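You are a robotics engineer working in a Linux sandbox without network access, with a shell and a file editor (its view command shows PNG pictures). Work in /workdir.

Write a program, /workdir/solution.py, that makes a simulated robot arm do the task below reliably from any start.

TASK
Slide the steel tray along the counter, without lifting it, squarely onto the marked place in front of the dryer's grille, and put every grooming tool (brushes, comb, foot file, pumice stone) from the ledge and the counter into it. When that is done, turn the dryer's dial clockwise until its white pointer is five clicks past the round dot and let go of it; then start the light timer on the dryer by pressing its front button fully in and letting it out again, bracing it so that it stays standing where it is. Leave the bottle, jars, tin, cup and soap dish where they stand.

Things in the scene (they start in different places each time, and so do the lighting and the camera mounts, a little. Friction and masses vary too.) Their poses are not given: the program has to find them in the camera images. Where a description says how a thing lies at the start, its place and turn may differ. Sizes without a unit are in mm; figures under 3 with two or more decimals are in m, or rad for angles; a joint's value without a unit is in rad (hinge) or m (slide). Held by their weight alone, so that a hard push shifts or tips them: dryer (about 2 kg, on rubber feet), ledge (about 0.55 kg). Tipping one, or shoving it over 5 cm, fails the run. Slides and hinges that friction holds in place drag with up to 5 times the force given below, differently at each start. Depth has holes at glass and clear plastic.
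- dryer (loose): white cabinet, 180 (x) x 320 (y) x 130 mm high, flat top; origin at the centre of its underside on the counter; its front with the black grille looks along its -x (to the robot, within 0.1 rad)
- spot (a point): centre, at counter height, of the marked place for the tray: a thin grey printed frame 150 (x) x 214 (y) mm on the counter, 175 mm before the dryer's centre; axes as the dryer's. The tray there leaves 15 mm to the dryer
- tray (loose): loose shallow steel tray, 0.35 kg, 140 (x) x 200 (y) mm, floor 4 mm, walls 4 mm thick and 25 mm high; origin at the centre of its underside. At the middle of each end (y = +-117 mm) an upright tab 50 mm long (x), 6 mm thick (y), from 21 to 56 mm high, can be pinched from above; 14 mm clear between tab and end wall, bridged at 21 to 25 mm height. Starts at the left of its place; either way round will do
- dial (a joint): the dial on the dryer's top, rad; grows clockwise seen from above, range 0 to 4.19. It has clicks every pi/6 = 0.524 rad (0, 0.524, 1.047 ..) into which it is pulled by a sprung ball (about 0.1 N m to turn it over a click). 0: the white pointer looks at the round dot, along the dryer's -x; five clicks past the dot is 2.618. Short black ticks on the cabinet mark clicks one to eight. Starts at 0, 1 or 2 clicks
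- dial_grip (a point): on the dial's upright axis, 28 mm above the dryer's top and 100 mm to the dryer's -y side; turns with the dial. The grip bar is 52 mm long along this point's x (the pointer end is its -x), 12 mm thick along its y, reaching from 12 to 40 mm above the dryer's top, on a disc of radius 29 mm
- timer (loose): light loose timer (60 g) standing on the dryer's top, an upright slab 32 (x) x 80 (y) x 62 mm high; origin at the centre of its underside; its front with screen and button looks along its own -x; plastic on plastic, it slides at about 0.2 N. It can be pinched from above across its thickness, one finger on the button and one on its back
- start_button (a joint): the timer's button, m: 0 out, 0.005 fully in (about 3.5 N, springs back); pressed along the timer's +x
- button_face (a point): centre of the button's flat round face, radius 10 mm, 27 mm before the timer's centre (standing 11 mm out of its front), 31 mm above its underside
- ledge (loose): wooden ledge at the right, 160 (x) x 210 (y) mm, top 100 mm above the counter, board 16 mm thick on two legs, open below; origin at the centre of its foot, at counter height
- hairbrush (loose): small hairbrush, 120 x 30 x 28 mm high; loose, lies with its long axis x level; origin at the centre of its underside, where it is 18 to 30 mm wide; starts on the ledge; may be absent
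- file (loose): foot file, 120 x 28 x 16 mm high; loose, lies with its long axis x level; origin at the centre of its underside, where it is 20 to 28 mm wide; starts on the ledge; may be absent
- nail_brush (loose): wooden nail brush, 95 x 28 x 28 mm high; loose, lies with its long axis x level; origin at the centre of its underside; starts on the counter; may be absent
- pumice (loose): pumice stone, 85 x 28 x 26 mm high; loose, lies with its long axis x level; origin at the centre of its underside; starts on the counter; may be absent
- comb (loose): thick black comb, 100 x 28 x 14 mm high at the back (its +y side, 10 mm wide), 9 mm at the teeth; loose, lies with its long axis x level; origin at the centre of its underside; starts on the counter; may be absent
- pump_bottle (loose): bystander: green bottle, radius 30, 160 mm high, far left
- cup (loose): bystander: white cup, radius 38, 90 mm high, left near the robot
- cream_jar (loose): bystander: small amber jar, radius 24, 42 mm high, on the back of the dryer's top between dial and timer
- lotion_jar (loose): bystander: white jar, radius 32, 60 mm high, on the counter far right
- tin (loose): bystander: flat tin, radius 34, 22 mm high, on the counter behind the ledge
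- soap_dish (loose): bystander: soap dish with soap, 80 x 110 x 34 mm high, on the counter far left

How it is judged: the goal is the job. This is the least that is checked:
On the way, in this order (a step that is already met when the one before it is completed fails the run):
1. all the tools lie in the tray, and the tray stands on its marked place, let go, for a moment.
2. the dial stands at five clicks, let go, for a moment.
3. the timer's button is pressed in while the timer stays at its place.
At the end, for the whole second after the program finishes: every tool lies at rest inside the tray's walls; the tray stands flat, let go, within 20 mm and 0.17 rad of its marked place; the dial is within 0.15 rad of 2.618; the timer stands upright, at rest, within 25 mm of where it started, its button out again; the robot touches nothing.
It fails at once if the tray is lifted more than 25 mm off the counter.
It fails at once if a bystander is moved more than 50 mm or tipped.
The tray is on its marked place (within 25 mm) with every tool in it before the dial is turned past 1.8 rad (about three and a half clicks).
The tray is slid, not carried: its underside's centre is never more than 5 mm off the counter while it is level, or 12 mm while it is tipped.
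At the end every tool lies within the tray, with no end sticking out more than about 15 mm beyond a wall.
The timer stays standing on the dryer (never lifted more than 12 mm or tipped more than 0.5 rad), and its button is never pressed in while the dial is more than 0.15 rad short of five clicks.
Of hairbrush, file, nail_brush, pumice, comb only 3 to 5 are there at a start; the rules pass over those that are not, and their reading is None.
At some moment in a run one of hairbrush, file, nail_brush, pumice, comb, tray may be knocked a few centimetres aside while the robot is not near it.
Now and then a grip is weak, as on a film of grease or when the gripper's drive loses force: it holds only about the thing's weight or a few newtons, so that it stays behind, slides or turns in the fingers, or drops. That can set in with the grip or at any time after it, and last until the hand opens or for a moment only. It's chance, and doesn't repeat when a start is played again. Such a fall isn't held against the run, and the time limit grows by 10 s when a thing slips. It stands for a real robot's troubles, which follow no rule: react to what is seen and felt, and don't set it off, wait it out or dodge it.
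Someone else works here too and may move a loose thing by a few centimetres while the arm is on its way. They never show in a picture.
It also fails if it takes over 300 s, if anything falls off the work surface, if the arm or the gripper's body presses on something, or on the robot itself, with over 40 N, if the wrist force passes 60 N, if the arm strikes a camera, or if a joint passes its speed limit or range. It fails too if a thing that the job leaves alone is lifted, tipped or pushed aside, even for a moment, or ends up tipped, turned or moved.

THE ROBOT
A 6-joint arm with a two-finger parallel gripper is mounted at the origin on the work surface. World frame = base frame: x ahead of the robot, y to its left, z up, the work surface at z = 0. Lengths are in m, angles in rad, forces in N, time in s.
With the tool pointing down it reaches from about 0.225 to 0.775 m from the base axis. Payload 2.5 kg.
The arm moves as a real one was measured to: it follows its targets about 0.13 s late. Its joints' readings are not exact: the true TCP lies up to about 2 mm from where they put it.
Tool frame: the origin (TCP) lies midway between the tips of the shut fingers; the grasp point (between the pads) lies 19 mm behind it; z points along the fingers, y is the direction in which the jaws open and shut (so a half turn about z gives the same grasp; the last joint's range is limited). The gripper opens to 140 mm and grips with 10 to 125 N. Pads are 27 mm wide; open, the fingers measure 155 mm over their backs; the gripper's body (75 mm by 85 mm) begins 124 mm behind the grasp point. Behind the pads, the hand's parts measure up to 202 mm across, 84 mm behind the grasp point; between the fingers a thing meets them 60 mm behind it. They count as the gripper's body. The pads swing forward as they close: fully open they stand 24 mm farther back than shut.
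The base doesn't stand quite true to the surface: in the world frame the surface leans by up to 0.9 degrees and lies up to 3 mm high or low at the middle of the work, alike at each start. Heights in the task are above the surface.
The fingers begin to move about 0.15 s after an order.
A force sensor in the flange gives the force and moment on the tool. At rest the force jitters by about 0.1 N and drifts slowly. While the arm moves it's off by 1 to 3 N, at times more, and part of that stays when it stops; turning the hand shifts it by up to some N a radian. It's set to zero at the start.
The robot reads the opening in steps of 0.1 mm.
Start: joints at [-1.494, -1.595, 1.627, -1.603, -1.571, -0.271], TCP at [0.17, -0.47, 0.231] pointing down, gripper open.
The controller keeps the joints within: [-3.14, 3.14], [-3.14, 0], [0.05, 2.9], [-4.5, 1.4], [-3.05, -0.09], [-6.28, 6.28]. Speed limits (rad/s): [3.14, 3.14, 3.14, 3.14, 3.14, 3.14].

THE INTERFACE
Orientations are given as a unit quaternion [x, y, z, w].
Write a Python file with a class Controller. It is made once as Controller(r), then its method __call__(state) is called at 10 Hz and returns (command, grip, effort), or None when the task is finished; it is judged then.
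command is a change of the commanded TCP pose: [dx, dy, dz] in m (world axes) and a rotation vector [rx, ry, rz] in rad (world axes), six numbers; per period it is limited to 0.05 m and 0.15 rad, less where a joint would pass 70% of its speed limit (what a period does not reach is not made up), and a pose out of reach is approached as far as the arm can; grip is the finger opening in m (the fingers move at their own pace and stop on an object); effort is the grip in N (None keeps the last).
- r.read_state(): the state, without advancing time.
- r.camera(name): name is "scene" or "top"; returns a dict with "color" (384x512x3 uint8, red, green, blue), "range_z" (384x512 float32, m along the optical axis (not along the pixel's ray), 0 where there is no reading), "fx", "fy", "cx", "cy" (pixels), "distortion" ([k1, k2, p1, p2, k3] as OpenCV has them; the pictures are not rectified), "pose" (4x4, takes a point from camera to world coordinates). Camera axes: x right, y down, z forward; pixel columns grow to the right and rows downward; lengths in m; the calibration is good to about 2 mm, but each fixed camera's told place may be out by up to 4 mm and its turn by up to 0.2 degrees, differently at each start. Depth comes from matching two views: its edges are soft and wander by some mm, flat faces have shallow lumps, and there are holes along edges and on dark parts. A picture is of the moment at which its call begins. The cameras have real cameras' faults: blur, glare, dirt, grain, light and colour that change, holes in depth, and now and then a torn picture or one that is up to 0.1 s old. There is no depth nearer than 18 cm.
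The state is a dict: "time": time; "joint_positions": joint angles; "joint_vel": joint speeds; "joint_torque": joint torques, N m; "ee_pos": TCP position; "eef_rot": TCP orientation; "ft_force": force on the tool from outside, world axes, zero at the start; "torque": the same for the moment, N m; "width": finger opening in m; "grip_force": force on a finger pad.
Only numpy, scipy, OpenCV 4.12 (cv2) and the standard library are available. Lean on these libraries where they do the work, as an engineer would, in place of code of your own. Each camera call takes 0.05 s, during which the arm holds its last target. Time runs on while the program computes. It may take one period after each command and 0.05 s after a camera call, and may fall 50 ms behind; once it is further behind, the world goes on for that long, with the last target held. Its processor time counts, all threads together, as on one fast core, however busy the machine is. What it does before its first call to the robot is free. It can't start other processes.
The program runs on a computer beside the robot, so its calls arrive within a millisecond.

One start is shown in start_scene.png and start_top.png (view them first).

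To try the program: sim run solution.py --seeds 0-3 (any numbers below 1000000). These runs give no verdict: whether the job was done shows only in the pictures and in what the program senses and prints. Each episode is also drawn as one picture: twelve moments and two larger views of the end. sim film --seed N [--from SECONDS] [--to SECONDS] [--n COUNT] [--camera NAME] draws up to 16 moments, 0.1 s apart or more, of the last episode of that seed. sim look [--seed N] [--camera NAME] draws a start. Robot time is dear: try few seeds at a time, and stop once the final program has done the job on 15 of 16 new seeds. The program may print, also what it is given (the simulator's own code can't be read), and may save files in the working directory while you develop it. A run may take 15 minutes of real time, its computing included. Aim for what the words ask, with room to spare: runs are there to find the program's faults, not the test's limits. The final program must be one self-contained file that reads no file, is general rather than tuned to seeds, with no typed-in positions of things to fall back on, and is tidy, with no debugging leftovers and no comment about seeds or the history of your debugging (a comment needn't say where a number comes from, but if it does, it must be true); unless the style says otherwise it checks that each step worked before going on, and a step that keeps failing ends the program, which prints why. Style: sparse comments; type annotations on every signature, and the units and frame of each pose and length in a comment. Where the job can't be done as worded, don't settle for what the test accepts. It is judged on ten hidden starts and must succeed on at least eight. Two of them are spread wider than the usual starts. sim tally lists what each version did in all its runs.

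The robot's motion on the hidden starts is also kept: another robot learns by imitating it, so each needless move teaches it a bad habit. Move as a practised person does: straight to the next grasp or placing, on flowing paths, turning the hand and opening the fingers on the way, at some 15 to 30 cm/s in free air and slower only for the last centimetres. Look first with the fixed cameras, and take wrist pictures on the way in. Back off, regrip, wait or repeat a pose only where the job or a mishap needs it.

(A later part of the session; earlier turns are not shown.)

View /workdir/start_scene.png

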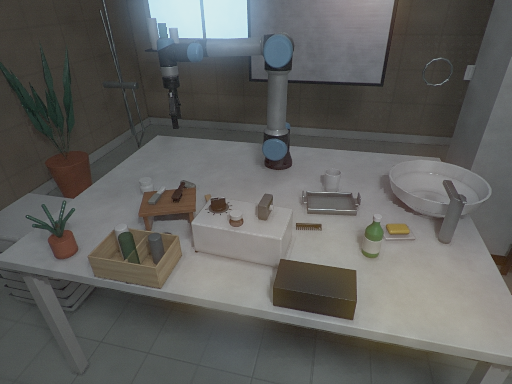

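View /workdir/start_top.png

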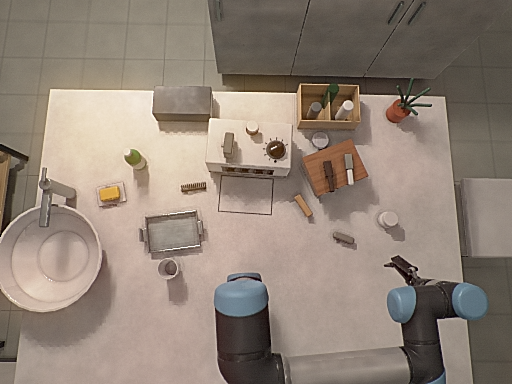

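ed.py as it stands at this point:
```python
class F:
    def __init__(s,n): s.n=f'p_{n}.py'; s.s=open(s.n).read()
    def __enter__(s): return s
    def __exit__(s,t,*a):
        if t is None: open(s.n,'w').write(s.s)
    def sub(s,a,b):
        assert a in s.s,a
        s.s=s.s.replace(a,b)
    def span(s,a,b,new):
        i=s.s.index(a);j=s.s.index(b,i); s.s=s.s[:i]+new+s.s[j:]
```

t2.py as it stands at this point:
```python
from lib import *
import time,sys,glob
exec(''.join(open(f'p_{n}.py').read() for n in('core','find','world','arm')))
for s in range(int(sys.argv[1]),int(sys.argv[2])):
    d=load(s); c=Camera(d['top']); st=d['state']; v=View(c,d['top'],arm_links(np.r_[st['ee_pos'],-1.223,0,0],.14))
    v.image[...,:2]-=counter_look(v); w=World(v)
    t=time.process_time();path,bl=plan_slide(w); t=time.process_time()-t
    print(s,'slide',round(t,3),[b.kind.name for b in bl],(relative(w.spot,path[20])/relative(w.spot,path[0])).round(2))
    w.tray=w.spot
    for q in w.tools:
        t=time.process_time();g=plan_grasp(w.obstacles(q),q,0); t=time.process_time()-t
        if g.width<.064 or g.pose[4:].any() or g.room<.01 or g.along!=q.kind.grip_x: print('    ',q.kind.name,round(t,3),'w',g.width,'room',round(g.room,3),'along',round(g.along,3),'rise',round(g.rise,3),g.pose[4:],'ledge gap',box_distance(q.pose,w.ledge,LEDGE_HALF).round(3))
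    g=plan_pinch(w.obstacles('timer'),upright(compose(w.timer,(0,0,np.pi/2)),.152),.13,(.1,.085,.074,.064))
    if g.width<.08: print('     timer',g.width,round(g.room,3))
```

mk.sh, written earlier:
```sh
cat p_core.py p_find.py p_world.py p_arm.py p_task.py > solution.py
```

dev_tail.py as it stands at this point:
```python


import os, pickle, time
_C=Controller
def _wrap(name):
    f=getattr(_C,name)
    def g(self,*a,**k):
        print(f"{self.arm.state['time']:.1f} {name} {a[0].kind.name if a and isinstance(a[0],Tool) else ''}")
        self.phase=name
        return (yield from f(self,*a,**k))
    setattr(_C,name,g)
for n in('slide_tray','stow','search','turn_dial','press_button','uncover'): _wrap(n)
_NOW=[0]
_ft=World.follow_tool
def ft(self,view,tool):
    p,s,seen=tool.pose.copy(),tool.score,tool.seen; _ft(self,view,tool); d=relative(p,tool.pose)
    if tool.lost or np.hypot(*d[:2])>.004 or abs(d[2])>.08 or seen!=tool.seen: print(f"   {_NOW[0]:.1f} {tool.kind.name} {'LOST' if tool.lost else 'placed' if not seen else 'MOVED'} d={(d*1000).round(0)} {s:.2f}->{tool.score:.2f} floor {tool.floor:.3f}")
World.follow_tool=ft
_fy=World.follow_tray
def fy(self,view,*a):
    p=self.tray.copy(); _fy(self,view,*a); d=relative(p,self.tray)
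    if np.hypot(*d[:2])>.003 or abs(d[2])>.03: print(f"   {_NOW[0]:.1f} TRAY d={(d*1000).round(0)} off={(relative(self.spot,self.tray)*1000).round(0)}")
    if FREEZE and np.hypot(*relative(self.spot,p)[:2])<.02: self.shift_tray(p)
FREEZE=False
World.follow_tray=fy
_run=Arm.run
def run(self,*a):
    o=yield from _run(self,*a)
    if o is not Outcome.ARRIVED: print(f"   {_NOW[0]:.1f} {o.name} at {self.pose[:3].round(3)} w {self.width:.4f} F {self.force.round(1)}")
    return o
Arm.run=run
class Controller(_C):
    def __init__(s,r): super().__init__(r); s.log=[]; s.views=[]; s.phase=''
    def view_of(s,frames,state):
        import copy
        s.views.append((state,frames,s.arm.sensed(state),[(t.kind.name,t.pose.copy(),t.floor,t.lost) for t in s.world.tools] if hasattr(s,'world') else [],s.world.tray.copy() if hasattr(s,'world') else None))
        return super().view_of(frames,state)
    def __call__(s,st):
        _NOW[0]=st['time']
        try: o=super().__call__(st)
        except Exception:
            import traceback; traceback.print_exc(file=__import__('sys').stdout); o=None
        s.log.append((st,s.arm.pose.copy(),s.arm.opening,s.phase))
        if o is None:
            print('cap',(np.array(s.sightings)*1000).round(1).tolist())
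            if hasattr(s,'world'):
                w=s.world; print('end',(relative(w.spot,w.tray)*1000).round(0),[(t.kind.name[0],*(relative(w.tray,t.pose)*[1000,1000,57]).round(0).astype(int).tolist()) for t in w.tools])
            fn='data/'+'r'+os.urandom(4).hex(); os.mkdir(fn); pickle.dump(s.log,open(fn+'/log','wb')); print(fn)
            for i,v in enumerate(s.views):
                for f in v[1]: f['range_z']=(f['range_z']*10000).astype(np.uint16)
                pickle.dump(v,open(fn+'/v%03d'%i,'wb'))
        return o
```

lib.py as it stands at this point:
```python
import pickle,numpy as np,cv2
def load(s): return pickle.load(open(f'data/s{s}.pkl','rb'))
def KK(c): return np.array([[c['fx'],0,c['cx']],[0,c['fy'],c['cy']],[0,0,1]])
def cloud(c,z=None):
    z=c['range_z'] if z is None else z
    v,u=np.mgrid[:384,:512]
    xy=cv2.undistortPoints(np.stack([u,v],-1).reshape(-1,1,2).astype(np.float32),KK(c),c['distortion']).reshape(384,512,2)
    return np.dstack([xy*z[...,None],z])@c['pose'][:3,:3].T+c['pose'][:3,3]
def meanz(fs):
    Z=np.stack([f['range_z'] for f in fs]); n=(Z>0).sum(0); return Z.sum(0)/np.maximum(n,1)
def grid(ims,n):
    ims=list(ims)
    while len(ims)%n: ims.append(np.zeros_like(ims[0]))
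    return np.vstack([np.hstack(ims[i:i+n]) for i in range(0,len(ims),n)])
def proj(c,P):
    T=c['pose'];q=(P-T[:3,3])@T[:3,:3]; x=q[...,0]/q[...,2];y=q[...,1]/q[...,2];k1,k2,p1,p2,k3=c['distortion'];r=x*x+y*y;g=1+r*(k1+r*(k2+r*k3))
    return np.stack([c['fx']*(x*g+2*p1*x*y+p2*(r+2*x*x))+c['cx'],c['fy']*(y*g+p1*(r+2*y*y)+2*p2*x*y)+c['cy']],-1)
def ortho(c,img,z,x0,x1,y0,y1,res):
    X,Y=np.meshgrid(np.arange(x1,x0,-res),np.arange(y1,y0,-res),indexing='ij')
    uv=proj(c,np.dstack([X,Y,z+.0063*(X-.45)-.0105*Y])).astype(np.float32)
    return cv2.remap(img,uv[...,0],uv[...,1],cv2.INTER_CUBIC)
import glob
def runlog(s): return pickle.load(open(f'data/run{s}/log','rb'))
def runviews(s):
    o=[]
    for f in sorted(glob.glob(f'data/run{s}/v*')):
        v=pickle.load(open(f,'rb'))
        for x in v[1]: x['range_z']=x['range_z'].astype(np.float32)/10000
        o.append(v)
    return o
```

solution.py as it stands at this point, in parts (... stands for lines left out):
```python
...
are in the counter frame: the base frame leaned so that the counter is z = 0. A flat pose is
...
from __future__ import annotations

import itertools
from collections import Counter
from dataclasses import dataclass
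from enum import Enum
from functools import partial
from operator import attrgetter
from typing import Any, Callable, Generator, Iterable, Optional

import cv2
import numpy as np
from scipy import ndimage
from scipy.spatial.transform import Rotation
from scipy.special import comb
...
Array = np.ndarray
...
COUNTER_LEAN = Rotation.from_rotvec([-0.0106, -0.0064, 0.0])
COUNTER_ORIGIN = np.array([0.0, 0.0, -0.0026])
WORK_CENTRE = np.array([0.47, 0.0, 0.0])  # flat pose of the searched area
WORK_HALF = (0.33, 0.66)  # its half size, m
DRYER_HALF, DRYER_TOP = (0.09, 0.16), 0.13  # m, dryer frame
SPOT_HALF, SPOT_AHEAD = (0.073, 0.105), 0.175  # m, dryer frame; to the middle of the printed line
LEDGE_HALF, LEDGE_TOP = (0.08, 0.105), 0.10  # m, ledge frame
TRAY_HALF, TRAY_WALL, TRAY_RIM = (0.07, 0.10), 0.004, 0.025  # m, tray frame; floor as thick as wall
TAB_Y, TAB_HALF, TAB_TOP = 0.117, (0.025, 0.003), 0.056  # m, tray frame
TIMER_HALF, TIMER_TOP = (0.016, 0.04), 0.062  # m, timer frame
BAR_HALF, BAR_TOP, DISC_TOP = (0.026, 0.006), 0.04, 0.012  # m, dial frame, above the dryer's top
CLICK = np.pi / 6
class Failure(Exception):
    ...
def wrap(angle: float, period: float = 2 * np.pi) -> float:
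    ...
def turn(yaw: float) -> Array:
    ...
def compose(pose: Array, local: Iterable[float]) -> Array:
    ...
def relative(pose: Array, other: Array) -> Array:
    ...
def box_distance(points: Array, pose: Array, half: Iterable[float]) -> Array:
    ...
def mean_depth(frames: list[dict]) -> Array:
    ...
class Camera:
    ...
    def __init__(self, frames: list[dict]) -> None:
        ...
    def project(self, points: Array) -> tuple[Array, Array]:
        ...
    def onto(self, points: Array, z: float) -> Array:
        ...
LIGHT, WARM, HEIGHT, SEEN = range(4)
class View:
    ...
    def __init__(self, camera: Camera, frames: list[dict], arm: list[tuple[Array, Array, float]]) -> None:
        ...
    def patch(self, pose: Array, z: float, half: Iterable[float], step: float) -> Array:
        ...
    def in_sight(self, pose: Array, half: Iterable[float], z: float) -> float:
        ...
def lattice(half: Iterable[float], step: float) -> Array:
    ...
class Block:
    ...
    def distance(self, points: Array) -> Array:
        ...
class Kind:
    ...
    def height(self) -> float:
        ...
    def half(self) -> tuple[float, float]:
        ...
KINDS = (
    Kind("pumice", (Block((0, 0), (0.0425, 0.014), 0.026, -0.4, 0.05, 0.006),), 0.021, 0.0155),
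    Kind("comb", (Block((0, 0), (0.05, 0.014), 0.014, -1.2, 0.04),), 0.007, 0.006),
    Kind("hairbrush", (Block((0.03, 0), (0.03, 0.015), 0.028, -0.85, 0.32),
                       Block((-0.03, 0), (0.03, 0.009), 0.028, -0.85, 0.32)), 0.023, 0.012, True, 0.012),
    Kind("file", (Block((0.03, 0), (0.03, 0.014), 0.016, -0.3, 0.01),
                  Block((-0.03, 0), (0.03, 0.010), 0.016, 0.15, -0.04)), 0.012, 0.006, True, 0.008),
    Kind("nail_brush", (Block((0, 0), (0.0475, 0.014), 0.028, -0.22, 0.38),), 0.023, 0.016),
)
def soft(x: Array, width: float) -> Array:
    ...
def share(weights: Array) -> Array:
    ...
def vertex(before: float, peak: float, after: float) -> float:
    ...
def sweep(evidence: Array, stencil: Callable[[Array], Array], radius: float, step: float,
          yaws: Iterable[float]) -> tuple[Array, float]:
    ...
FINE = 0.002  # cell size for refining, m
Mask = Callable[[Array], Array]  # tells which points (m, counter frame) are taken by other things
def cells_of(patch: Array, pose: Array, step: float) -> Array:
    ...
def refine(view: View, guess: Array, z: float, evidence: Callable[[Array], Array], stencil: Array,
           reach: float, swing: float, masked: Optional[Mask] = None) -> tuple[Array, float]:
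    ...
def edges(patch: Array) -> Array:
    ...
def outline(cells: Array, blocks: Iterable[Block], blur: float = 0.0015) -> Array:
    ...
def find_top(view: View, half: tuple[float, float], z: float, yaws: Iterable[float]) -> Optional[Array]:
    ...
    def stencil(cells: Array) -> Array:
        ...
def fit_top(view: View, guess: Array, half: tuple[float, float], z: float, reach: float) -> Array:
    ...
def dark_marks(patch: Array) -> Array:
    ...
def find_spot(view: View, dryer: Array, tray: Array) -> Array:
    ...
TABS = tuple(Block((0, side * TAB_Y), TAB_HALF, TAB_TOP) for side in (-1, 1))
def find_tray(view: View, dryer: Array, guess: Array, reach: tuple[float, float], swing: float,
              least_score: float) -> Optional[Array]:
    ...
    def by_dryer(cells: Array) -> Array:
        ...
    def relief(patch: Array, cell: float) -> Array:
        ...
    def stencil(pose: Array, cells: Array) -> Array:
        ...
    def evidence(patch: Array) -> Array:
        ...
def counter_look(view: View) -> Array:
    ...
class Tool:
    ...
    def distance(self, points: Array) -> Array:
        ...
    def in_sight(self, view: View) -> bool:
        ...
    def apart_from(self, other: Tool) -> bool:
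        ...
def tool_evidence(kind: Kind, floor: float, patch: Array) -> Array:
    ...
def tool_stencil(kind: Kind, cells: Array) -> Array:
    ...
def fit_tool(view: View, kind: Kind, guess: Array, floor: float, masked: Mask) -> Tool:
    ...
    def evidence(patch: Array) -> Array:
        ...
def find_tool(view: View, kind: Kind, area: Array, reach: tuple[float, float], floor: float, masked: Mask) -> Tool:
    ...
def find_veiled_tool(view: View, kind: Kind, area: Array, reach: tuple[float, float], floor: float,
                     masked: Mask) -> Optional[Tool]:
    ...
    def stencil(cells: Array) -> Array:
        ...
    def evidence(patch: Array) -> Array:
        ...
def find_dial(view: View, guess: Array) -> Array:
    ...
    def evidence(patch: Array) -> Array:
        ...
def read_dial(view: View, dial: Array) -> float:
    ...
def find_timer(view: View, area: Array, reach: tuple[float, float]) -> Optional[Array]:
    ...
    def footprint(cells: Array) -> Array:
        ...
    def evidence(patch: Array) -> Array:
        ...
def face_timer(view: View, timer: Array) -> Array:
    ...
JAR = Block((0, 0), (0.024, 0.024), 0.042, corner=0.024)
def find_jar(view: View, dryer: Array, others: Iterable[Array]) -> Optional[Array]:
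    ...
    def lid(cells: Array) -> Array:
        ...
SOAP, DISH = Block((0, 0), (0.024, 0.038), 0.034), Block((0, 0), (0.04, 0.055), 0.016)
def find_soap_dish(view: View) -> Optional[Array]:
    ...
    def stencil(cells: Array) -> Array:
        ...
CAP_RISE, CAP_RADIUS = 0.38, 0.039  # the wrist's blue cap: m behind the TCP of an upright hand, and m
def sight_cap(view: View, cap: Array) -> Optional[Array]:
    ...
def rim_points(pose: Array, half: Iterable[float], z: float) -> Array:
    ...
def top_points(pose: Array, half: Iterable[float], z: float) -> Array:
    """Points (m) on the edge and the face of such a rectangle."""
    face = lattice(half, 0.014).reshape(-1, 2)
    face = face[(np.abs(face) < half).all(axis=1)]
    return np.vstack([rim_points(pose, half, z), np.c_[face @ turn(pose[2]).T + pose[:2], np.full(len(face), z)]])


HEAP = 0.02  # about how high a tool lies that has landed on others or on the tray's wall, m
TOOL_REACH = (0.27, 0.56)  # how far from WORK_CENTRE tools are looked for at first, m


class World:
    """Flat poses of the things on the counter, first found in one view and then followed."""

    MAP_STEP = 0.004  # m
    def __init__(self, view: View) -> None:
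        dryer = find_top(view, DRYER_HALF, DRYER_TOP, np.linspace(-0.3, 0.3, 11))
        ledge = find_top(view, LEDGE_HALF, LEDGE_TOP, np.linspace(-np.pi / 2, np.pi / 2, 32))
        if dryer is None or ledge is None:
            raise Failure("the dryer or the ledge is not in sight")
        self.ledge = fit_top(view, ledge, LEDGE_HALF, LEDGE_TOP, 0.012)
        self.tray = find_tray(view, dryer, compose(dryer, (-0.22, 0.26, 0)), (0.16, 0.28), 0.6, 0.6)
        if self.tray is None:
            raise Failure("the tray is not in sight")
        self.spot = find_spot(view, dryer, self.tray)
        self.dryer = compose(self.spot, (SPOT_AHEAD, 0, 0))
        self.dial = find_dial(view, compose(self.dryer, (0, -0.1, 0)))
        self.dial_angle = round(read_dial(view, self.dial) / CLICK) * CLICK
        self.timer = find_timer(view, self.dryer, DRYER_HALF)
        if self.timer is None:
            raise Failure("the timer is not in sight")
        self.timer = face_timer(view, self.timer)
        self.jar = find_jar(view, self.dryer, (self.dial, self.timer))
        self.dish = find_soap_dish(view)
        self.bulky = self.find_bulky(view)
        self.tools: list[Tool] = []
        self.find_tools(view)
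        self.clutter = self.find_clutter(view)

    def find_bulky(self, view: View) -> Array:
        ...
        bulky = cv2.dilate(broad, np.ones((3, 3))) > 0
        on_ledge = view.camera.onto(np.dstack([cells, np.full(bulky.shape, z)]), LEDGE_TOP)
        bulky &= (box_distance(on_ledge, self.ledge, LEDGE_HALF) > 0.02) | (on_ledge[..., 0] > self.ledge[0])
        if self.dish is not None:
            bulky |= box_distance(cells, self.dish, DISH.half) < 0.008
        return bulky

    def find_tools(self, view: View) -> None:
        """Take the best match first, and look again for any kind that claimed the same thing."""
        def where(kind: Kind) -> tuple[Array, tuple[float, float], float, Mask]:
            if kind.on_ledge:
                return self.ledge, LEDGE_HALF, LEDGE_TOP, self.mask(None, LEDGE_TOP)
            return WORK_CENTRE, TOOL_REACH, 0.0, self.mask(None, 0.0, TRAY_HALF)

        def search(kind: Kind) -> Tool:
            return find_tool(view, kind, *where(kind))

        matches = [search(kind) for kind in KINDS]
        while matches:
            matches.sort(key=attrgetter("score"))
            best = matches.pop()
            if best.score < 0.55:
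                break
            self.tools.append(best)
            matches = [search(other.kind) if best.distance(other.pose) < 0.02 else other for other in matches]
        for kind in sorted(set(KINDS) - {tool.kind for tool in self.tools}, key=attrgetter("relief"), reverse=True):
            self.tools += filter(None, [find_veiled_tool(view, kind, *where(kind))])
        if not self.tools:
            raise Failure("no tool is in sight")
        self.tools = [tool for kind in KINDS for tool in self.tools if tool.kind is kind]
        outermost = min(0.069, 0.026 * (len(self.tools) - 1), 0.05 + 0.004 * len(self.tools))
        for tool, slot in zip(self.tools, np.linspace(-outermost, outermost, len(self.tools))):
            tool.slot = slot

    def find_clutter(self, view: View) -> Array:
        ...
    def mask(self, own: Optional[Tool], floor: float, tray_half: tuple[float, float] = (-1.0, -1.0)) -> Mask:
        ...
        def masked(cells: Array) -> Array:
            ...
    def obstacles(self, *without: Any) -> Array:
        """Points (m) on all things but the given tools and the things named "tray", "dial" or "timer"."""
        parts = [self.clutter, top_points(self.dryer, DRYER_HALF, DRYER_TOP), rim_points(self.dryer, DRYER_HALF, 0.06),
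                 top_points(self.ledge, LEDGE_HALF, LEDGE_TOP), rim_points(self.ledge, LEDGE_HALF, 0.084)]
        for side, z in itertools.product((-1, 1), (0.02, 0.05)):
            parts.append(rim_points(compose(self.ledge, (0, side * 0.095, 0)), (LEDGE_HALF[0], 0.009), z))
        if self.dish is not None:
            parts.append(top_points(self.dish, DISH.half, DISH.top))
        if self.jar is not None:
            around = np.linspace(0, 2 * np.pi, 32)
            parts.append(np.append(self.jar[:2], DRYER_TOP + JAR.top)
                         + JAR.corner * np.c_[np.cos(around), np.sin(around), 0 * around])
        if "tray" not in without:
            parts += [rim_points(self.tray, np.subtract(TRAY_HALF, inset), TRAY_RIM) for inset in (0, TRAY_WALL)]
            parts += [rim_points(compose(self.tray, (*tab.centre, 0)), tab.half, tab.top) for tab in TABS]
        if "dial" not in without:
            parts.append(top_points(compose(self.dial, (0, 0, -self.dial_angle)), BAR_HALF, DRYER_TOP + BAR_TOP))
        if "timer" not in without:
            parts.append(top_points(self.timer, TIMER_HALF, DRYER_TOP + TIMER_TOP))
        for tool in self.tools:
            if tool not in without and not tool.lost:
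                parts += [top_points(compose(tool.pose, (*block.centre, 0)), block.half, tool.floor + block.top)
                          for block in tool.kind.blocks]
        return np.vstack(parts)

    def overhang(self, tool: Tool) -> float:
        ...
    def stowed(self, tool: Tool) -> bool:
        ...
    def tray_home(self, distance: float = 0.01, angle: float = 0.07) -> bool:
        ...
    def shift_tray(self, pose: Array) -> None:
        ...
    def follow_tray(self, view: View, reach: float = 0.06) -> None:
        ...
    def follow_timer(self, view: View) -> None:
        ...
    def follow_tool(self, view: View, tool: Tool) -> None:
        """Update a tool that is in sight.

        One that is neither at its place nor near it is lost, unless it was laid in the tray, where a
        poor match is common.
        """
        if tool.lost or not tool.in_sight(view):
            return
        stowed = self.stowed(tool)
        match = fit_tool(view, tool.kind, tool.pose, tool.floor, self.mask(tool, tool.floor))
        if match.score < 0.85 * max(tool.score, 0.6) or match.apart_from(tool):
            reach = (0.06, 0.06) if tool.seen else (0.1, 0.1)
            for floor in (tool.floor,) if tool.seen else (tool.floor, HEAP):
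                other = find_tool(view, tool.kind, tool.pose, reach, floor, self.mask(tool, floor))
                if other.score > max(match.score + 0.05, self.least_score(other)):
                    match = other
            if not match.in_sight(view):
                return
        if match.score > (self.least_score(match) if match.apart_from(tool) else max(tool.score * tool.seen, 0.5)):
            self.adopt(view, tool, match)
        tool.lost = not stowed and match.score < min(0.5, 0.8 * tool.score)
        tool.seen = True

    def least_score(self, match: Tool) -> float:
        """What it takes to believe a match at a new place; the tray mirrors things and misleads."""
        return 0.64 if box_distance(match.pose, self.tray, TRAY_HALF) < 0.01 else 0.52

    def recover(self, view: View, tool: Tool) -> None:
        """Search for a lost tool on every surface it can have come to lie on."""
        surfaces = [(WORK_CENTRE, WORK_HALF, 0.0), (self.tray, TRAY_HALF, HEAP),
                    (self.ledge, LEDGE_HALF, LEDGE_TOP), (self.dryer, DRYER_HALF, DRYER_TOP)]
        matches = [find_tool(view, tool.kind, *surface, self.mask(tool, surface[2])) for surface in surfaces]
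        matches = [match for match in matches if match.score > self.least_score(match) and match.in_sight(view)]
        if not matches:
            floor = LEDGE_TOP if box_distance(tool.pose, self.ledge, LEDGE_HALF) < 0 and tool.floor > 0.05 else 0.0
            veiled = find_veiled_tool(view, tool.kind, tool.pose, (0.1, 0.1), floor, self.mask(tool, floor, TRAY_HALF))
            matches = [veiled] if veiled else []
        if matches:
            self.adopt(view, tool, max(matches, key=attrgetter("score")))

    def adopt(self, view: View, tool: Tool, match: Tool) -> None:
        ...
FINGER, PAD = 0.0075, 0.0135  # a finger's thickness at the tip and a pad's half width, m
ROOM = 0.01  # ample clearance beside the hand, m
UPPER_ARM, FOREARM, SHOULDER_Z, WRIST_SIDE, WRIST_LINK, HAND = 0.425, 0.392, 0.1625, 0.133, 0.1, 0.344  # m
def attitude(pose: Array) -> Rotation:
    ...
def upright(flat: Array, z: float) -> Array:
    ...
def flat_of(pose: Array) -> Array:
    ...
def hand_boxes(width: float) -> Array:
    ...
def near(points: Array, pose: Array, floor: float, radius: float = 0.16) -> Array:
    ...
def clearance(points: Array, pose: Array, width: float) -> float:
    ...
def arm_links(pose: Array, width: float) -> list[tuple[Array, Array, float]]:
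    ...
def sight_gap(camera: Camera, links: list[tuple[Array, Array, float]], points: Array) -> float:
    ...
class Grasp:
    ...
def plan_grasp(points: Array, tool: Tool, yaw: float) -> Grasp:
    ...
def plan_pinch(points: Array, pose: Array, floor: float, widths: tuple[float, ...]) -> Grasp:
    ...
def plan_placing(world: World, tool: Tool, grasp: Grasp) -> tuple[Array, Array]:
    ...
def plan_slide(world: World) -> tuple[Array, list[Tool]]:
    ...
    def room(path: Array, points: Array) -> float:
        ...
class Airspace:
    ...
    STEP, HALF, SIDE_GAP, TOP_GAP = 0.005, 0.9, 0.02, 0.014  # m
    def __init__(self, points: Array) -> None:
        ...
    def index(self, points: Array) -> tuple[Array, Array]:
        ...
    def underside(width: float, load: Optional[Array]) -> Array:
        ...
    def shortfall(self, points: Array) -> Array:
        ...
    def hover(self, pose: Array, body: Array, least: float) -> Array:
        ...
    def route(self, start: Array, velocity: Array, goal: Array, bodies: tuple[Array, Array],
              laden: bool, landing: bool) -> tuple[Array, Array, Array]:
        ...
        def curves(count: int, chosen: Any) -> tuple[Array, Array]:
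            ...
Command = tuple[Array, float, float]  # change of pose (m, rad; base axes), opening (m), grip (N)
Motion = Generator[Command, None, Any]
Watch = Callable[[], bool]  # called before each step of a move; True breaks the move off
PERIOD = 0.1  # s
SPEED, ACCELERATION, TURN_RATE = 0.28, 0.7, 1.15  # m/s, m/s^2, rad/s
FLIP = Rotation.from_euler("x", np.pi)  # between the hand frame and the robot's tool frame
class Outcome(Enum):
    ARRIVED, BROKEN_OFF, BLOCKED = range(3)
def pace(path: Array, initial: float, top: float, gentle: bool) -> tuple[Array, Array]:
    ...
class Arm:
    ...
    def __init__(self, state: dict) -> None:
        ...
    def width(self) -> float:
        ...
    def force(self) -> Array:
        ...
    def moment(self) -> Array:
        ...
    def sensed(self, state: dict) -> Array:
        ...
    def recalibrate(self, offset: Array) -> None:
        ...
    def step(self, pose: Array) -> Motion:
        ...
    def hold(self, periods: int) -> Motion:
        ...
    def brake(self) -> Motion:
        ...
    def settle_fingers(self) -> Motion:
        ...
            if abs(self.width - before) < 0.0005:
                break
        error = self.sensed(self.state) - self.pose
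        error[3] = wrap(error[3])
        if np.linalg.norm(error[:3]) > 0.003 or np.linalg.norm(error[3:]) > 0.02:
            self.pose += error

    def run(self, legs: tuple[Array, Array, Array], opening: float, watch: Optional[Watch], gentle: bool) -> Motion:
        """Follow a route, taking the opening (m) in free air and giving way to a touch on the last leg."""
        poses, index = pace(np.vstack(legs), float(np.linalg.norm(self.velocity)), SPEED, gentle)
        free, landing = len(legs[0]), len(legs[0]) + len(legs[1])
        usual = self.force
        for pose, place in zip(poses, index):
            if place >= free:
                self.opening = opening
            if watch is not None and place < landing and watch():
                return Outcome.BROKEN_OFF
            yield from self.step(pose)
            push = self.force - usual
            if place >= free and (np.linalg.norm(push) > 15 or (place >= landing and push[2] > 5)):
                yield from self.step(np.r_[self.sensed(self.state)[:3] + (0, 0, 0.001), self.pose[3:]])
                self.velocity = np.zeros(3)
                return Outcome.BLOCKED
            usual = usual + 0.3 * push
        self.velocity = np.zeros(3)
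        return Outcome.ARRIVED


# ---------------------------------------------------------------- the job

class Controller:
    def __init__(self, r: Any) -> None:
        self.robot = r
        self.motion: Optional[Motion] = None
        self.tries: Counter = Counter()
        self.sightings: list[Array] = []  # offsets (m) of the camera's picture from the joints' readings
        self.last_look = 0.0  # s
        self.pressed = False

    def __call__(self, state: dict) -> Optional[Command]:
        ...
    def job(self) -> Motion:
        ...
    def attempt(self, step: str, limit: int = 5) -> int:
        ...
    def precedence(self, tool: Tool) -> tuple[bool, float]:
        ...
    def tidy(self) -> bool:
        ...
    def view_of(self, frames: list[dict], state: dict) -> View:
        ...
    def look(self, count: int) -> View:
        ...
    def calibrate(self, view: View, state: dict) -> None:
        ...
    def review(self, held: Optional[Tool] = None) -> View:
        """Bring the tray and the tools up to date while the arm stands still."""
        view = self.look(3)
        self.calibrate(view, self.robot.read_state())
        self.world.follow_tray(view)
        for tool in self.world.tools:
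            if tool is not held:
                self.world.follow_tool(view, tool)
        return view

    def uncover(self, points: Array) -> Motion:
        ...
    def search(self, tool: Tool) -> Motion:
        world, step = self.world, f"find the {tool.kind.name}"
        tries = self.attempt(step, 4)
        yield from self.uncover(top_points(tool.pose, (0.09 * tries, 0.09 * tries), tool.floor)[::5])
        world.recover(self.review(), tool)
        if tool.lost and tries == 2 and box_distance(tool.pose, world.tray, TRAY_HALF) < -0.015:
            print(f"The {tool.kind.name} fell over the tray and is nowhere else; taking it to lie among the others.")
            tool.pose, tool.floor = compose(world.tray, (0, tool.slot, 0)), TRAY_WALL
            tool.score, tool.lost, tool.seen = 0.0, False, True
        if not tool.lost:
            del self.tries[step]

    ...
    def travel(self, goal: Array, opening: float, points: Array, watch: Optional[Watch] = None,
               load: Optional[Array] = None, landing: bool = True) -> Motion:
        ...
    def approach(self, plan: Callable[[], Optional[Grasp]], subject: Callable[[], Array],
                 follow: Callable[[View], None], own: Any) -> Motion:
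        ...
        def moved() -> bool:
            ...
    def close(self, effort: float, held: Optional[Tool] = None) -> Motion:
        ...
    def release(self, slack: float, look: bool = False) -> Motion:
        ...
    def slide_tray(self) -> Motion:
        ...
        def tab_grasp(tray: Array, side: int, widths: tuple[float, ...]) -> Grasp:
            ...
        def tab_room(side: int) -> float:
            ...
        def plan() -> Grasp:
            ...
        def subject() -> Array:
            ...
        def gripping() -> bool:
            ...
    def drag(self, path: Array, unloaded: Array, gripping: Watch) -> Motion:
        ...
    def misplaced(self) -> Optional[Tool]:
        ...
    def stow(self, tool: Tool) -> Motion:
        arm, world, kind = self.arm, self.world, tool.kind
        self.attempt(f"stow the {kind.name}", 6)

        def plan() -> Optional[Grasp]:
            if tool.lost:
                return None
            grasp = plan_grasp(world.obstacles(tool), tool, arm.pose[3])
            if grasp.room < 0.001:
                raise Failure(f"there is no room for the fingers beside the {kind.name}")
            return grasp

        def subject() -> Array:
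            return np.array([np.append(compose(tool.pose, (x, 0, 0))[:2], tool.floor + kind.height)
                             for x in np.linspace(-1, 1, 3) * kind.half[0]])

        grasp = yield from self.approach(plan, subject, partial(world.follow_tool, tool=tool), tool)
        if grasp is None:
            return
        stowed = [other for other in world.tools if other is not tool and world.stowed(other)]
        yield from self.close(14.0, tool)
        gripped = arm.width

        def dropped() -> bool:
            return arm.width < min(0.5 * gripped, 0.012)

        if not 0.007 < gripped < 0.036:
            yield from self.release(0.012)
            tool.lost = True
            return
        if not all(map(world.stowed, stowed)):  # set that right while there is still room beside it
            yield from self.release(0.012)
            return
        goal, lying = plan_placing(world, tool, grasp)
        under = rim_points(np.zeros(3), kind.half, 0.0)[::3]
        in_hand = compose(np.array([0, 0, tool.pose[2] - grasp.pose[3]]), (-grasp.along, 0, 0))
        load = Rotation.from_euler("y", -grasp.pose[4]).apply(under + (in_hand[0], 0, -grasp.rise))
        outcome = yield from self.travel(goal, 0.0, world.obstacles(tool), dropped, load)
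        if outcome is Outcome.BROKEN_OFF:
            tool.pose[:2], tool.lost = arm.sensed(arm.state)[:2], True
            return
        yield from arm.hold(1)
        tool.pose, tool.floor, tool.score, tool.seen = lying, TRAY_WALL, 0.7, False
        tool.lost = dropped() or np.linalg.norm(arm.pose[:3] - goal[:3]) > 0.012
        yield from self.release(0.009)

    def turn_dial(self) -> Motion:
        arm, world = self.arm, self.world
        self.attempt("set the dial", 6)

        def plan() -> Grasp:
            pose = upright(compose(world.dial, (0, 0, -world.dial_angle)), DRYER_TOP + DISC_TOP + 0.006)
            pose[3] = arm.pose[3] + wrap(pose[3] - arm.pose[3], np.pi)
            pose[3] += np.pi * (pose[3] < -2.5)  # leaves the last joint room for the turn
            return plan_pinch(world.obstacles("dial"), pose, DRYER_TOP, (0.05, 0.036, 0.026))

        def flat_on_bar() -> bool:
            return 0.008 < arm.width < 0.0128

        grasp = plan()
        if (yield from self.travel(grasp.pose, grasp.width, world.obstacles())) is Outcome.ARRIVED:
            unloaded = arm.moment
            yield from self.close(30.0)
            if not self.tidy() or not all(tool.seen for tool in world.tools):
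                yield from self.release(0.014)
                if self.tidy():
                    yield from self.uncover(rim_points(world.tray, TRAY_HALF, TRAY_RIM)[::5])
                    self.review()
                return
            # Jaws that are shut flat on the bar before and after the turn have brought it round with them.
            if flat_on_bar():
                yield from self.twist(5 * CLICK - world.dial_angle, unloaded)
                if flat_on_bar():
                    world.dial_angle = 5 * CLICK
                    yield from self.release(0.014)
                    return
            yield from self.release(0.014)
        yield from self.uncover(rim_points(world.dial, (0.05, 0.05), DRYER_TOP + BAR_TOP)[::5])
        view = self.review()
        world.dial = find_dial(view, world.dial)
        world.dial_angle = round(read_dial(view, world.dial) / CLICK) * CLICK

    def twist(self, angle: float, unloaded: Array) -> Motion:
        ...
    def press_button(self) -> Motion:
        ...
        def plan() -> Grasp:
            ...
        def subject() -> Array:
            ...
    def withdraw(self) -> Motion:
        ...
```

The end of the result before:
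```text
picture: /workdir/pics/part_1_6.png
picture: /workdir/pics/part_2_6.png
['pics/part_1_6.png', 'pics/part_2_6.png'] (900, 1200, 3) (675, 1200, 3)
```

```bash
cd /workdir; python3 - <<'E'
import cv2,numpy as np
a=cv2.imread('pics/part_1_6.png');b=cv2.imread('pics/part_2_6.png')
A=np.hstack([cv2.resize(a[y+130:y+250,x+330:x+480],None,fx=3,fy=3,interpolation=2) for y in(0,450) for x in(0,600)])
B=[cv2.resize(b[y+85:y+145,x+60:x+135],None,fx=6,fy=6,interpolation=2) for y in(0,225,450) for x in(0,300,600,900)]
cv2.imwrite('a.png',np.clip(np.vstack([A]+[np.hstack(B[i:i+4]) for i in(0,4,8)])*1.6,0,255))
E
```

View /workdir/a.png

```text
[ WARN:0@0.264] global loadsave.cpp:1063 imwrite_ Unsupported depth image for selected encoder is fallbacked to CV_8U.
```

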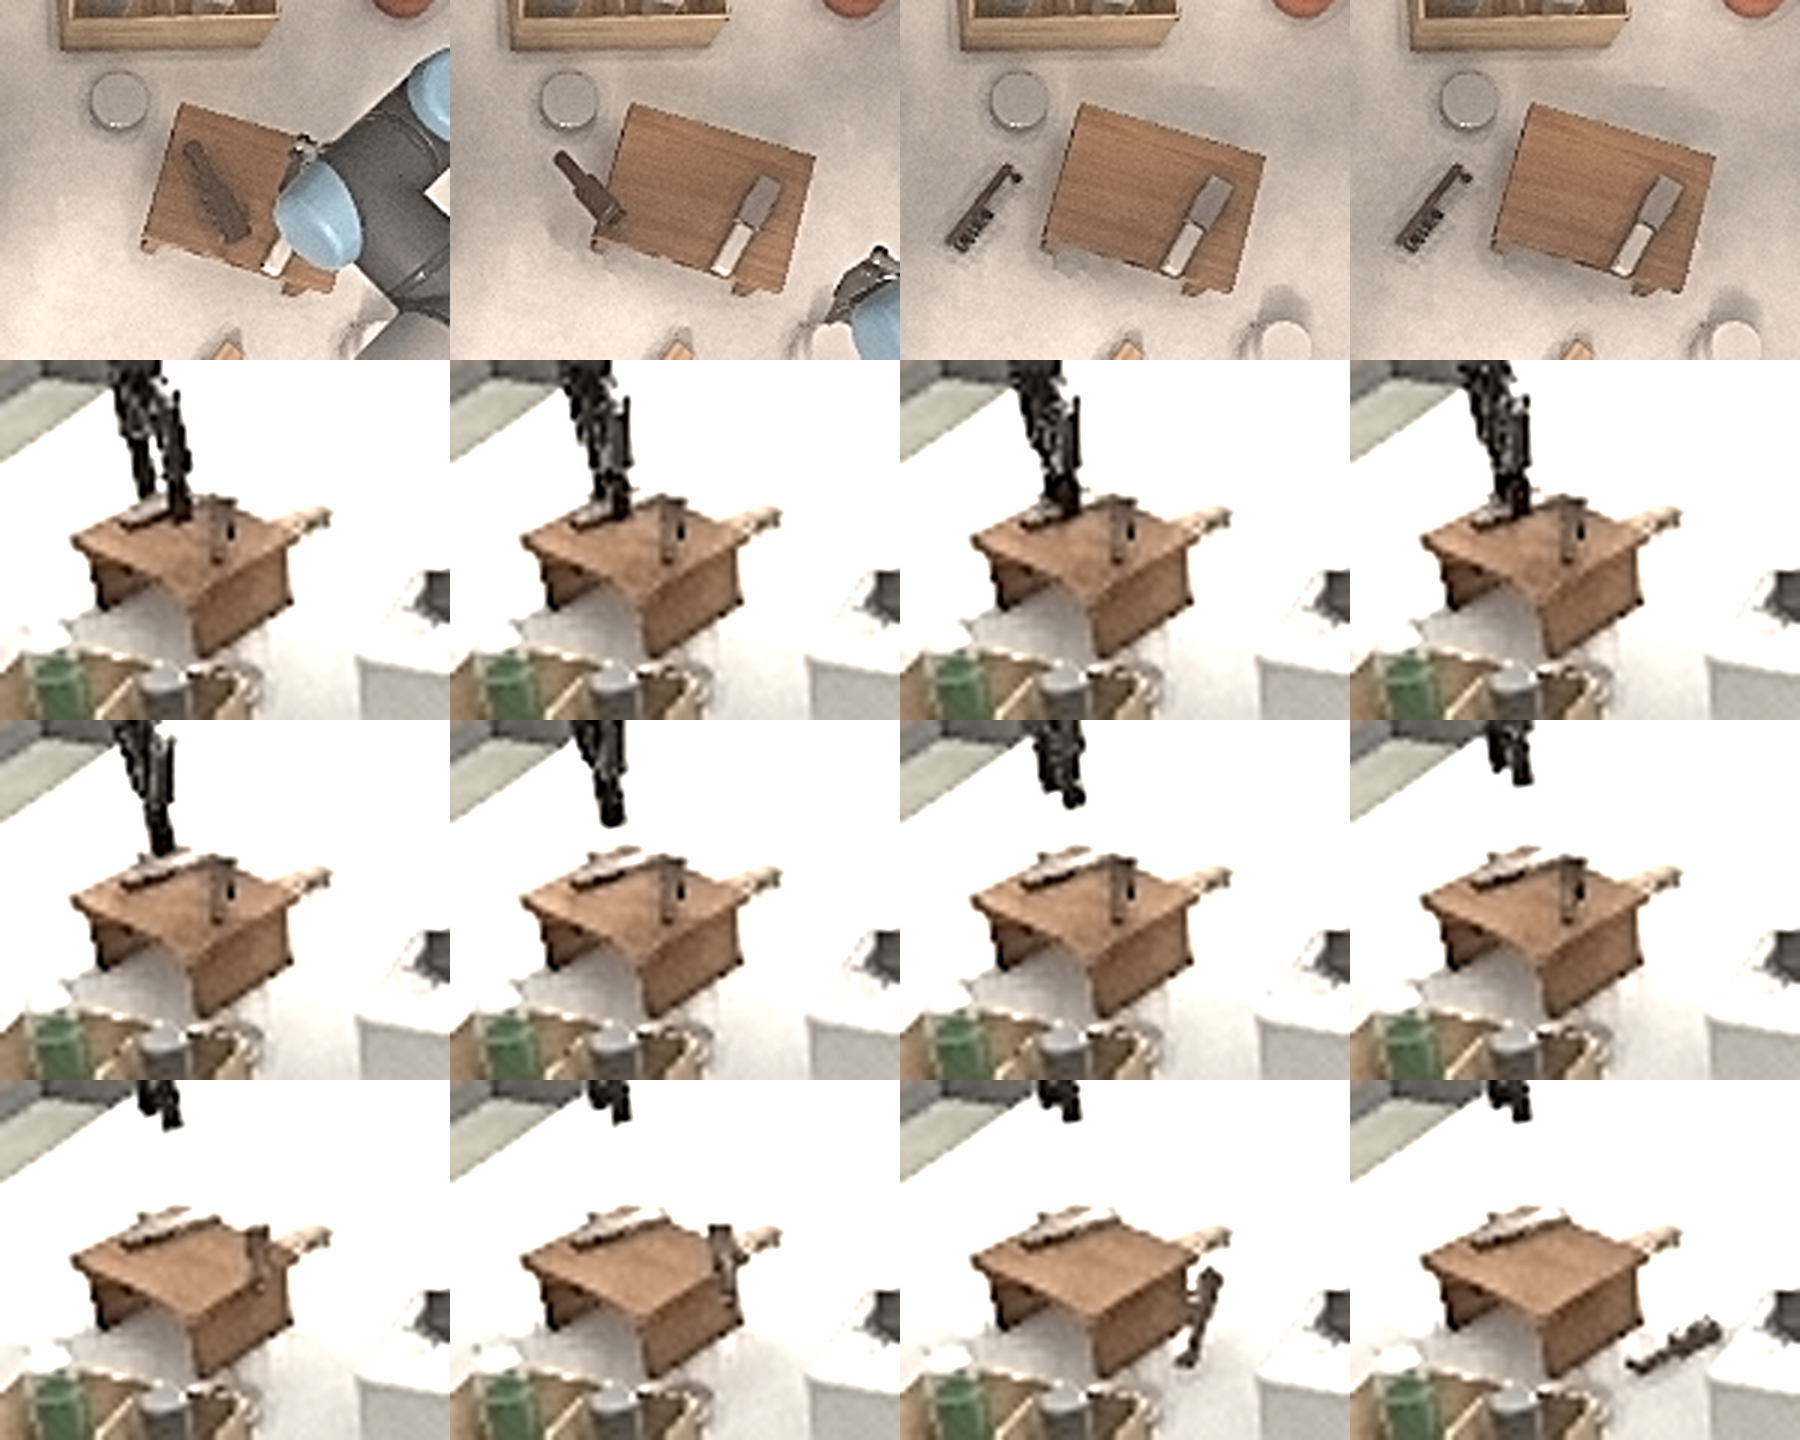

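```bash
cd /workdir; python3 - <<'E'
from ed import F
with F('world') as f:
    f.span("    def find_tools","        for kind in sorted(set",'''    def find_tools(self, view: View) -> None:
        def where(kind: Kind) -> tuple[Array, tuple[float, float], float, Mask]:
            if kind.on_ledge:
                return self.ledge, LEDGE_HALF, LEDGE_TOP, self.mask(None, LEDGE_TOP)
            return WORK_CENTRE, TOOL_REACH, 0.0, self.mask(None, 0.0, TRAY_HALF)

        def search(kind: Kind) -> Optional[Tool]:
            match = find_tool(view, kind, *where(kind))
            return match if match.score > 0.55 else None

        for match in best_first(search, KINDS):
            self.tools.append(match)
''')
    f.sub('''HEAP = 0.02 ''','''def best_first(search: Callable[[Kind], Optional[Tool]], kinds: Iterable[Kind]) -> Iterator[Tool]:
    """Yield the best match first, then search again for any kind that had claimed the same thing."""
    matches = list(map(search, kinds))
    while matches := sorted(filter(None, matches), key=attrgetter("score")):
        best = matches.pop()
        yield best
        matches = [search(other.kind) if best.distance(other.pose) < 0.02 else other for other in matches]


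HEAP = 0.02 ''')
    f.span("        if match.score > (self.least_score(match) if","    def least_score",'''        if not match.apart_from(tool):
            sure = match.score > max(tool.score * tool.seen, 0.5)
            tool.lost = not stowed and match.score < min(0.55, 0.75 * tool.score)
        elif stowed:
            sure = match.score > self.least_score(match)
        else:  # a weaker match at a new place may be another tool
            sure = match.score > max(0.55, 0.75 * tool.score) and not any(other.lost for other in self.tools)
            tool.lost = not sure and tool.score > 0
        if sure:
            self.adopt(view, tool, match)
        tool.seen = True

''')
    f.span("    def recover","    def adopt",'''    def recover(self, view: View) -> None:
        """Search for the lost tools on every surface they can have come to lie on."""
        lost = {tool.kind: tool for tool in self.tools if tool.lost}
        surfaces = [(WORK_CENTRE, WORK_HALF, 0.0), (self.tray, TRAY_HALF, HEAP),
                    (self.ledge, LEDGE_HALF, LEDGE_TOP), (self.dryer, DRYER_HALF, DRYER_TOP)]

        def search(kind: Kind) -> Optional[Tool]:
            matches = [find_tool(view, kind, *surface, self.mask(None, surface[2])) for surface in surfaces]
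            matches = [match for match in matches if match.score > self.least_score(match) and match.in_sight(view)]
            return max(matches, key=attrgetter("score"), default=None)

        for match in best_first(search, lost):
            self.adopt(view, lost[match.kind], match)
        for tool in lost.values():
            if tool.lost:
                floor = LEDGE_TOP if box_distance(tool.pose, self.ledge, LEDGE_HALF) < 0 and tool.floor > 0.05 else 0.0
                match = find_veiled_tool(view, tool.kind, tool.pose, (0.1, 0.1), floor, self.mask(None, floor, TRAY_HALF))
                if match is not None:
                    self.adopt(view, tool, match)

    def note_strays(self, view: View) -> None:
        """Keep whatever the depth shows in the tray that the known tools do not explain."""
        if view.in_sight(self.tray, TRAY_HALF, TRAY_RIM) > 0.8:
            half = np.subtract(TRAY_HALF, 0.012)
            patch = view.patch(self.tray, TRAY_RIM, half, self.MAP_STEP)
            height = cv2.GaussianBlur(patch[..., HEIGHT], (0, 0), 1)
            cells = cells_of(patch, self.tray, self.MAP_STEP)
            stray = (height > 0.015) & (height < 0.07) & (cv2.erode(patch[..., SEEN], np.ones((5, 5))) > 0.5)
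            for tool in self.tools:
                stray &= tool.lost | (tool.distance(cells) > 0.01) | (height > tool.floor + tool.kind.height + 0.006)
            stray = ndimage.binary_opening(stray, np.ones((3, 3)))
            self.strays = np.c_[lattice(half, self.MAP_STEP)[stray], height[stray] + 0.005]

''')
    f.sub('''        self.tools: list[Tool] = []
''','''        self.strays = np.zeros((0, 3))  # points on unknown things in the tray, m, tray frame
        self.tools: list[Tool] = []
''')
    f.sub('''tab.half, tab.top) for tab in TABS]
''','''tab.half, tab.top) for tab in TABS]
            strays = np.c_[self.strays[:, :2] @ turn(self.tray[2]).T + self.tray[:2], self.strays[:, 2]]
            for tool in self.tools:
                strays = strays[(tool.distance(strays) > 0.012) | (tool not in without)]
            parts.append(strays)
''')
with F('core') as f: f.sub("Iterable, Optional","Iterable, Iterator, Optional")
with F('task') as f:
    f.span("    def run(","\n\n# ------",'''    def run(self, legs: tuple[Array, Array, Array], opening: float, watch: Optional[Watch], gentle: bool) -> Motion:
        """Follow a route, taking the opening (m) in free air; recoil from a touch or a halt on the last leg."""
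        poses, index = pace(np.vstack(legs), float(np.linalg.norm(self.velocity)), SPEED, gentle)
        free, landing = len(legs[0]), len(legs[0]) + len(legs[1])
        usual = self.force
        for pose, place in zip(poses, index):
            if place >= free:
                self.opening = opening
            if watch is not None and watch():
                if place >= landing:
                    yield from self.recoil(0.02)
                return Outcome.BROKEN_OFF
            yield from self.step(pose)
            push = (self.force - usual) * (place >= free)
            if np.linalg.norm(push) > 15 or (place >= landing and push[2] > 5):
                yield from self.recoil(0.003)
                return Outcome.BLOCKED
            usual = self.force - 0.7 * push
        self.velocity = np.zeros(3)
        return Outcome.ARRIVED

    def recoil(self, distance: float) -> Motion:
        """Stop at once, `distance` (m) back along the fingers from where the hand really is."""
        place = self.sensed(self.state)[:3] + attitude(self.pose).apply((0, 0, distance))
        shift = place - self.pose[:3]
        yield from self.step(self.pose + np.r_[shift * min(1, 0.048 / np.linalg.norm(shift)), 0, 0, 0])
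        self.velocity = np.zeros(3)
''')
    f.sub('''                self.world.follow_tool(view, tool)
        return view''','''                self.world.follow_tool(view, tool)
        self.world.recover(view)
        self.world.note_strays(view)
        return view''')
    f.sub('''        yield from self.uncover(top_points(tool.pose, (0.09 * tries, 0.09 * tries), tool.floor)[::5])
        world.recover(self.review(), tool)
''','''        radius = 0.04 + 0.05 * tries
        around = top_points(tool.pose, (radius, radius), tool.floor)[::3]
        yield from self.uncover(around[np.linalg.norm(around[:, :2] - tool.pose[:2], axis=1) < radius])
        self.review()
''')
    f.span("        stowed = [other for","    def turn_dial",'''        stowed = [other for other in world.tools if other is not tool and world.stowed(other)]
        yield from self.close(14.0, tool)
        if not 0.007 < arm.width < 0.036:
            tool.lost = True
            yield from self.release(0.012)
        elif not all(map(world.stowed, stowed)):  # set that right while there is still room beside it
            yield from self.release(0.012)
        else:
            yield from self.carry(tool, grasp)

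    def carry(self, tool: Tool, grasp: Grasp) -> Motion:
        """Take a gripped tool to the tray and lay it down."""
        arm, world, kind = self.arm, self.world, tool.kind
        goal, lying = plan_placing(world, tool, grasp)
        middle = (-grasp.along * np.cos(tool.pose[2] - grasp.pose[3]), 0, -grasp.rise)
        load = Rotation.from_euler("y", -grasp.pose[4]).apply(rim_points(np.zeros(3), kind.half, 0.0)[::3] + middle)
        gripped = arm.width

        def slipping() -> bool:
            return abs(arm.width - gripped) > 0.003

        while (yield from self.travel(goal, 0.0, world.obstacles(tool), slipping, load)) is Outcome.BROKEN_OFF:
            fall = arm.sensed(arm.state)[:2]
            yield from arm.brake()
            yield from arm.settle_fingers()
            if arm.width < 0.005:
                tool.pose[:2], tool.lost = fall, True
                return
            # It has shifted in the fingers, so they must stay above all of it.
            gripped, goal[2] = arm.width, max(goal[2], TRAY_WALL + kind.height + 0.006)
            self.attempt(f"hold the {kind.name}")
        yield from arm.hold(1)
        tool.pose, tool.floor, tool.score, tool.seen = lying, TRAY_WALL, 0.7, False
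        tool.lost = slipping() or np.linalg.norm(arm.pose[:3] - goal[:3]) > 0.015
        yield from self.release(0.009)

''')
s=open('dev_tail.py').read()
s=s.replace("""        s.views.append((state""","""        v=((state""").replace("        return super().view_of(frames,state)","""        pickle.dump((v[0],[dict(f,range_z=(f['range_z']*10000).astype(np.uint16)) for f in frames],*v[2:]),open(s.fn+'/v%03d'%len(s.views),'wb')); s.views.append(0)
        return super().view_of(frames,state)""")
s=s.replace("s.phase=''","s.phase=''; s.fn='data/'+'r'+os.urandom(4).hex(); os.mkdir(s.fn); print(s.fn); s.lf=open(s.fn+'/log2','wb')")
s=s.replace("s.log.append((st,s.arm.pose.copy(),s.arm.opening,s.phase))","pickle.dump((st,s.arm.pose.copy(),s.arm.opening,s.phase),s.lf); s.lf.flush()")
s=s[:s.index("            fn='data/'")]+"        return o\n"
s=s.replace("    p,s,seen=tool","    if tool.lost: return\n    p,s,seen=tool").replace("_fy=World","""_rc=World.recover
def rc(self,view):
    L=[t for t in self.tools if t.lost]; _rc(self,view)
    for t in L: print(f"   {_NOW[0]:.1f} recover {t.kind.name}", 'not found' if t.lost else f"{t.pose.round(3)} floor {t.floor:.3f} score {t.score:.2f} stowed {self.stowed(t)}")
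World.recover=rc
_ns=World.note_strays
def ns(self,view):
    _ns(self,view)
    if len(self.strays): print('   strays',len(self.strays),self.strays.mean(0).round(3))
World.note_strays=ns
_fy=World""")
s=s.replace("            print('cap',(np.array(s.sightings)*1000).round(1).tolist())\n","")
open('dev_tail.py','w').write(s)
s=open('lib.py').read()
s=s.replace("def runlog(s): return pickle.load(open(f'data/run{s}/log','rb'))","""def runlog(s):
    f=open(f'data/run{s}/log2','rb');o=[]
    try:
        while 1:o.append(pickle.load(f))
    except EOFError: return o""")
open('lib.py','w').write(s)
E
sh mk.sh; cat > t2.py <<'E'
from lib import *
import time,sys,glob
exec(open('solution.py').read())
rng=np.random.default_rng(0);N=0;bad=[]
for s in range(int(sys.argv[1]),int(sys.argv[2])):
    d=load(s); c=Camera(d['top']); st=d['state']; v=View(c,d['top'],arm_links(np.r_[st['ee_pos'],-1.223,0,0],.14))
    v.image[...,:2]-=counter_look(v); w=World(v)
    path,bl=plan_slide(w)
    P=w.obstacles('tray',*w.tools);g=np.array([np.minimum(box_distance(P,p,TRAY_HALF),box_distance(P,p,(.025,.12))).min() for p in path])
    if bl or g.min()<.01: print(s,'slide',[b.kind.name for b in bl],g[0].round(3),g.min().round(3))
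    w.tray=w.spot
    for q in w.tools:
        g=plan_grasp(w.obstacles(q),q,0)
        if g.room<.008 or abs(g.pose[4:]).sum()>.3: print(s,'    ',q.kind.name,'w',g.width,'room',round(g.room,3),'along',round(g.along,3),'rise',round(g.rise,3),g.pose[4:])
        p=q.pose.copy();P=w.obstacles(q)
        for i in range(4):
            a=rng.random()*6.28;q.pose=p.copy()
            for k in range(8):
                n=q.pose+[.005*np.cos(a),.005*np.sin(a),0]
                Q=P[(P[:,2]>q.floor+.002)&((P[:,2]<.07)|(q.floor>0))]
                if box_distance(Q,n,q.kind.half).min()<0: break
                q.pose=n
            N+=1;r=plan_grasp(P,q,0).room
            if r<.003: bad.append((s,q.kind.name,round(r,3),round(float(box_distance(q.pose,w.ledge,LEDGE_HALF)),3),round(float(box_distance(q.pose,w.dryer,DRYER_HALF)),3),round(min(float(o.distance(q.pose)) for o in w.tools if o is not q),3)))
        q.pose=p
    best=max(plan_pinch(w.obstacles('timer'),upright(compose(w.timer,(-.005,y,np.pi/2)),.154),.13,(.056,)).room for y in(0,-.01,.01))
    if best<.007: print(s,'     timer',round(best,3))
print(N,len(bad),*bad,sep='\n')
E
python3 t2.py 0 56
```

```text
5 slide [] 0.005 0.005
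9      nail_brush w 0.043 room 0.01 along -0.022 rise 0.014 [-0.5  0. ]
20 slide [] 0.004 0.003
22 slide [] 0.004 0.004
25 slide ['comb'] 0.068 0.015
25      pumice w 0.052 room 0.009 along 0.012 rise 0.012 [-0.5  0. ]
35 slide [] 0.01 -0.003
38      nail_brush w 0.08 room 0.011 along -0.022 rise 0.014 [-0.5  0. ]
39      comb w 0.043 room 0.01 along -0.022 rise 0.013 [-0.5  -0.12]
40 slide [] 0.009 0.009
50 slide [] 0.018 -0.003
920
26
(2, 'file', 0.001, -0.063, 0.164, 0.018)
(2, 'file', -0.0, -0.052, 0.169, 0.013)
(4, 'pumice', -0.003, 0.1, 0.346, 0.164)
(4, 'pumice', -0.002, 0.111, 0.358, 0.17)
(7, 'nail_brush', -0.002, 0.021, 0.24, 0.033)
(9, 'nail_brush', 0.0, 0.001, 0.245, 0.045)
(9, 'nail_brush', -0.009, -0.012, 0.231, 0.028)
(10, 'pumice', -0.002, 0.022, 0.197, 0.018)
(11, 'file', -0.0, -0.052, 0.156, 0.029)
(14, 'file', 0.001, -0.044, 0.208, 0.018)
(22, 'file', 0.001, -0.069, 0.16, 0.035)
(23, 'comb', -0.017, 0.017, 0.296, 0.021)
(23, 'comb', -0.002, 0.037, 0.265, 0.03)
(23, 'comb', -0.019, 0.021, 0.28, 0.02)
(23, 'file', 0.0, -0.056, 0.297, 0.029)
(25, 'file', -0.012, -0.066, 0.166, 0.016)
(31, 'nail_brush', -0.001, 0.126, 0.303, 0.018)
(39, 'pumice', 0.001, 0.049, 0.32, 0.077)
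(39, 'pumice', 0.001, 0.042, 0.314, 0.07)
(39, 'pumice', -0.002, 0.034, 0.305, 0.06)
(40, 'file', -0.004, -0.066, 0.163, 0.027)
(43, 'file', -0.0, -0.077, 0.245, 0.027)
(45, 'file', -0.0, -0.047, 0.215, 0.024)
(45, 'file', -0.007, -0.073, 0.214, 0.024)
(46, 'comb', -0.002, 0.043, 0.206, 0.032)
(49, 'file', 0.0, -0.067, 0.171, 0.029)
```

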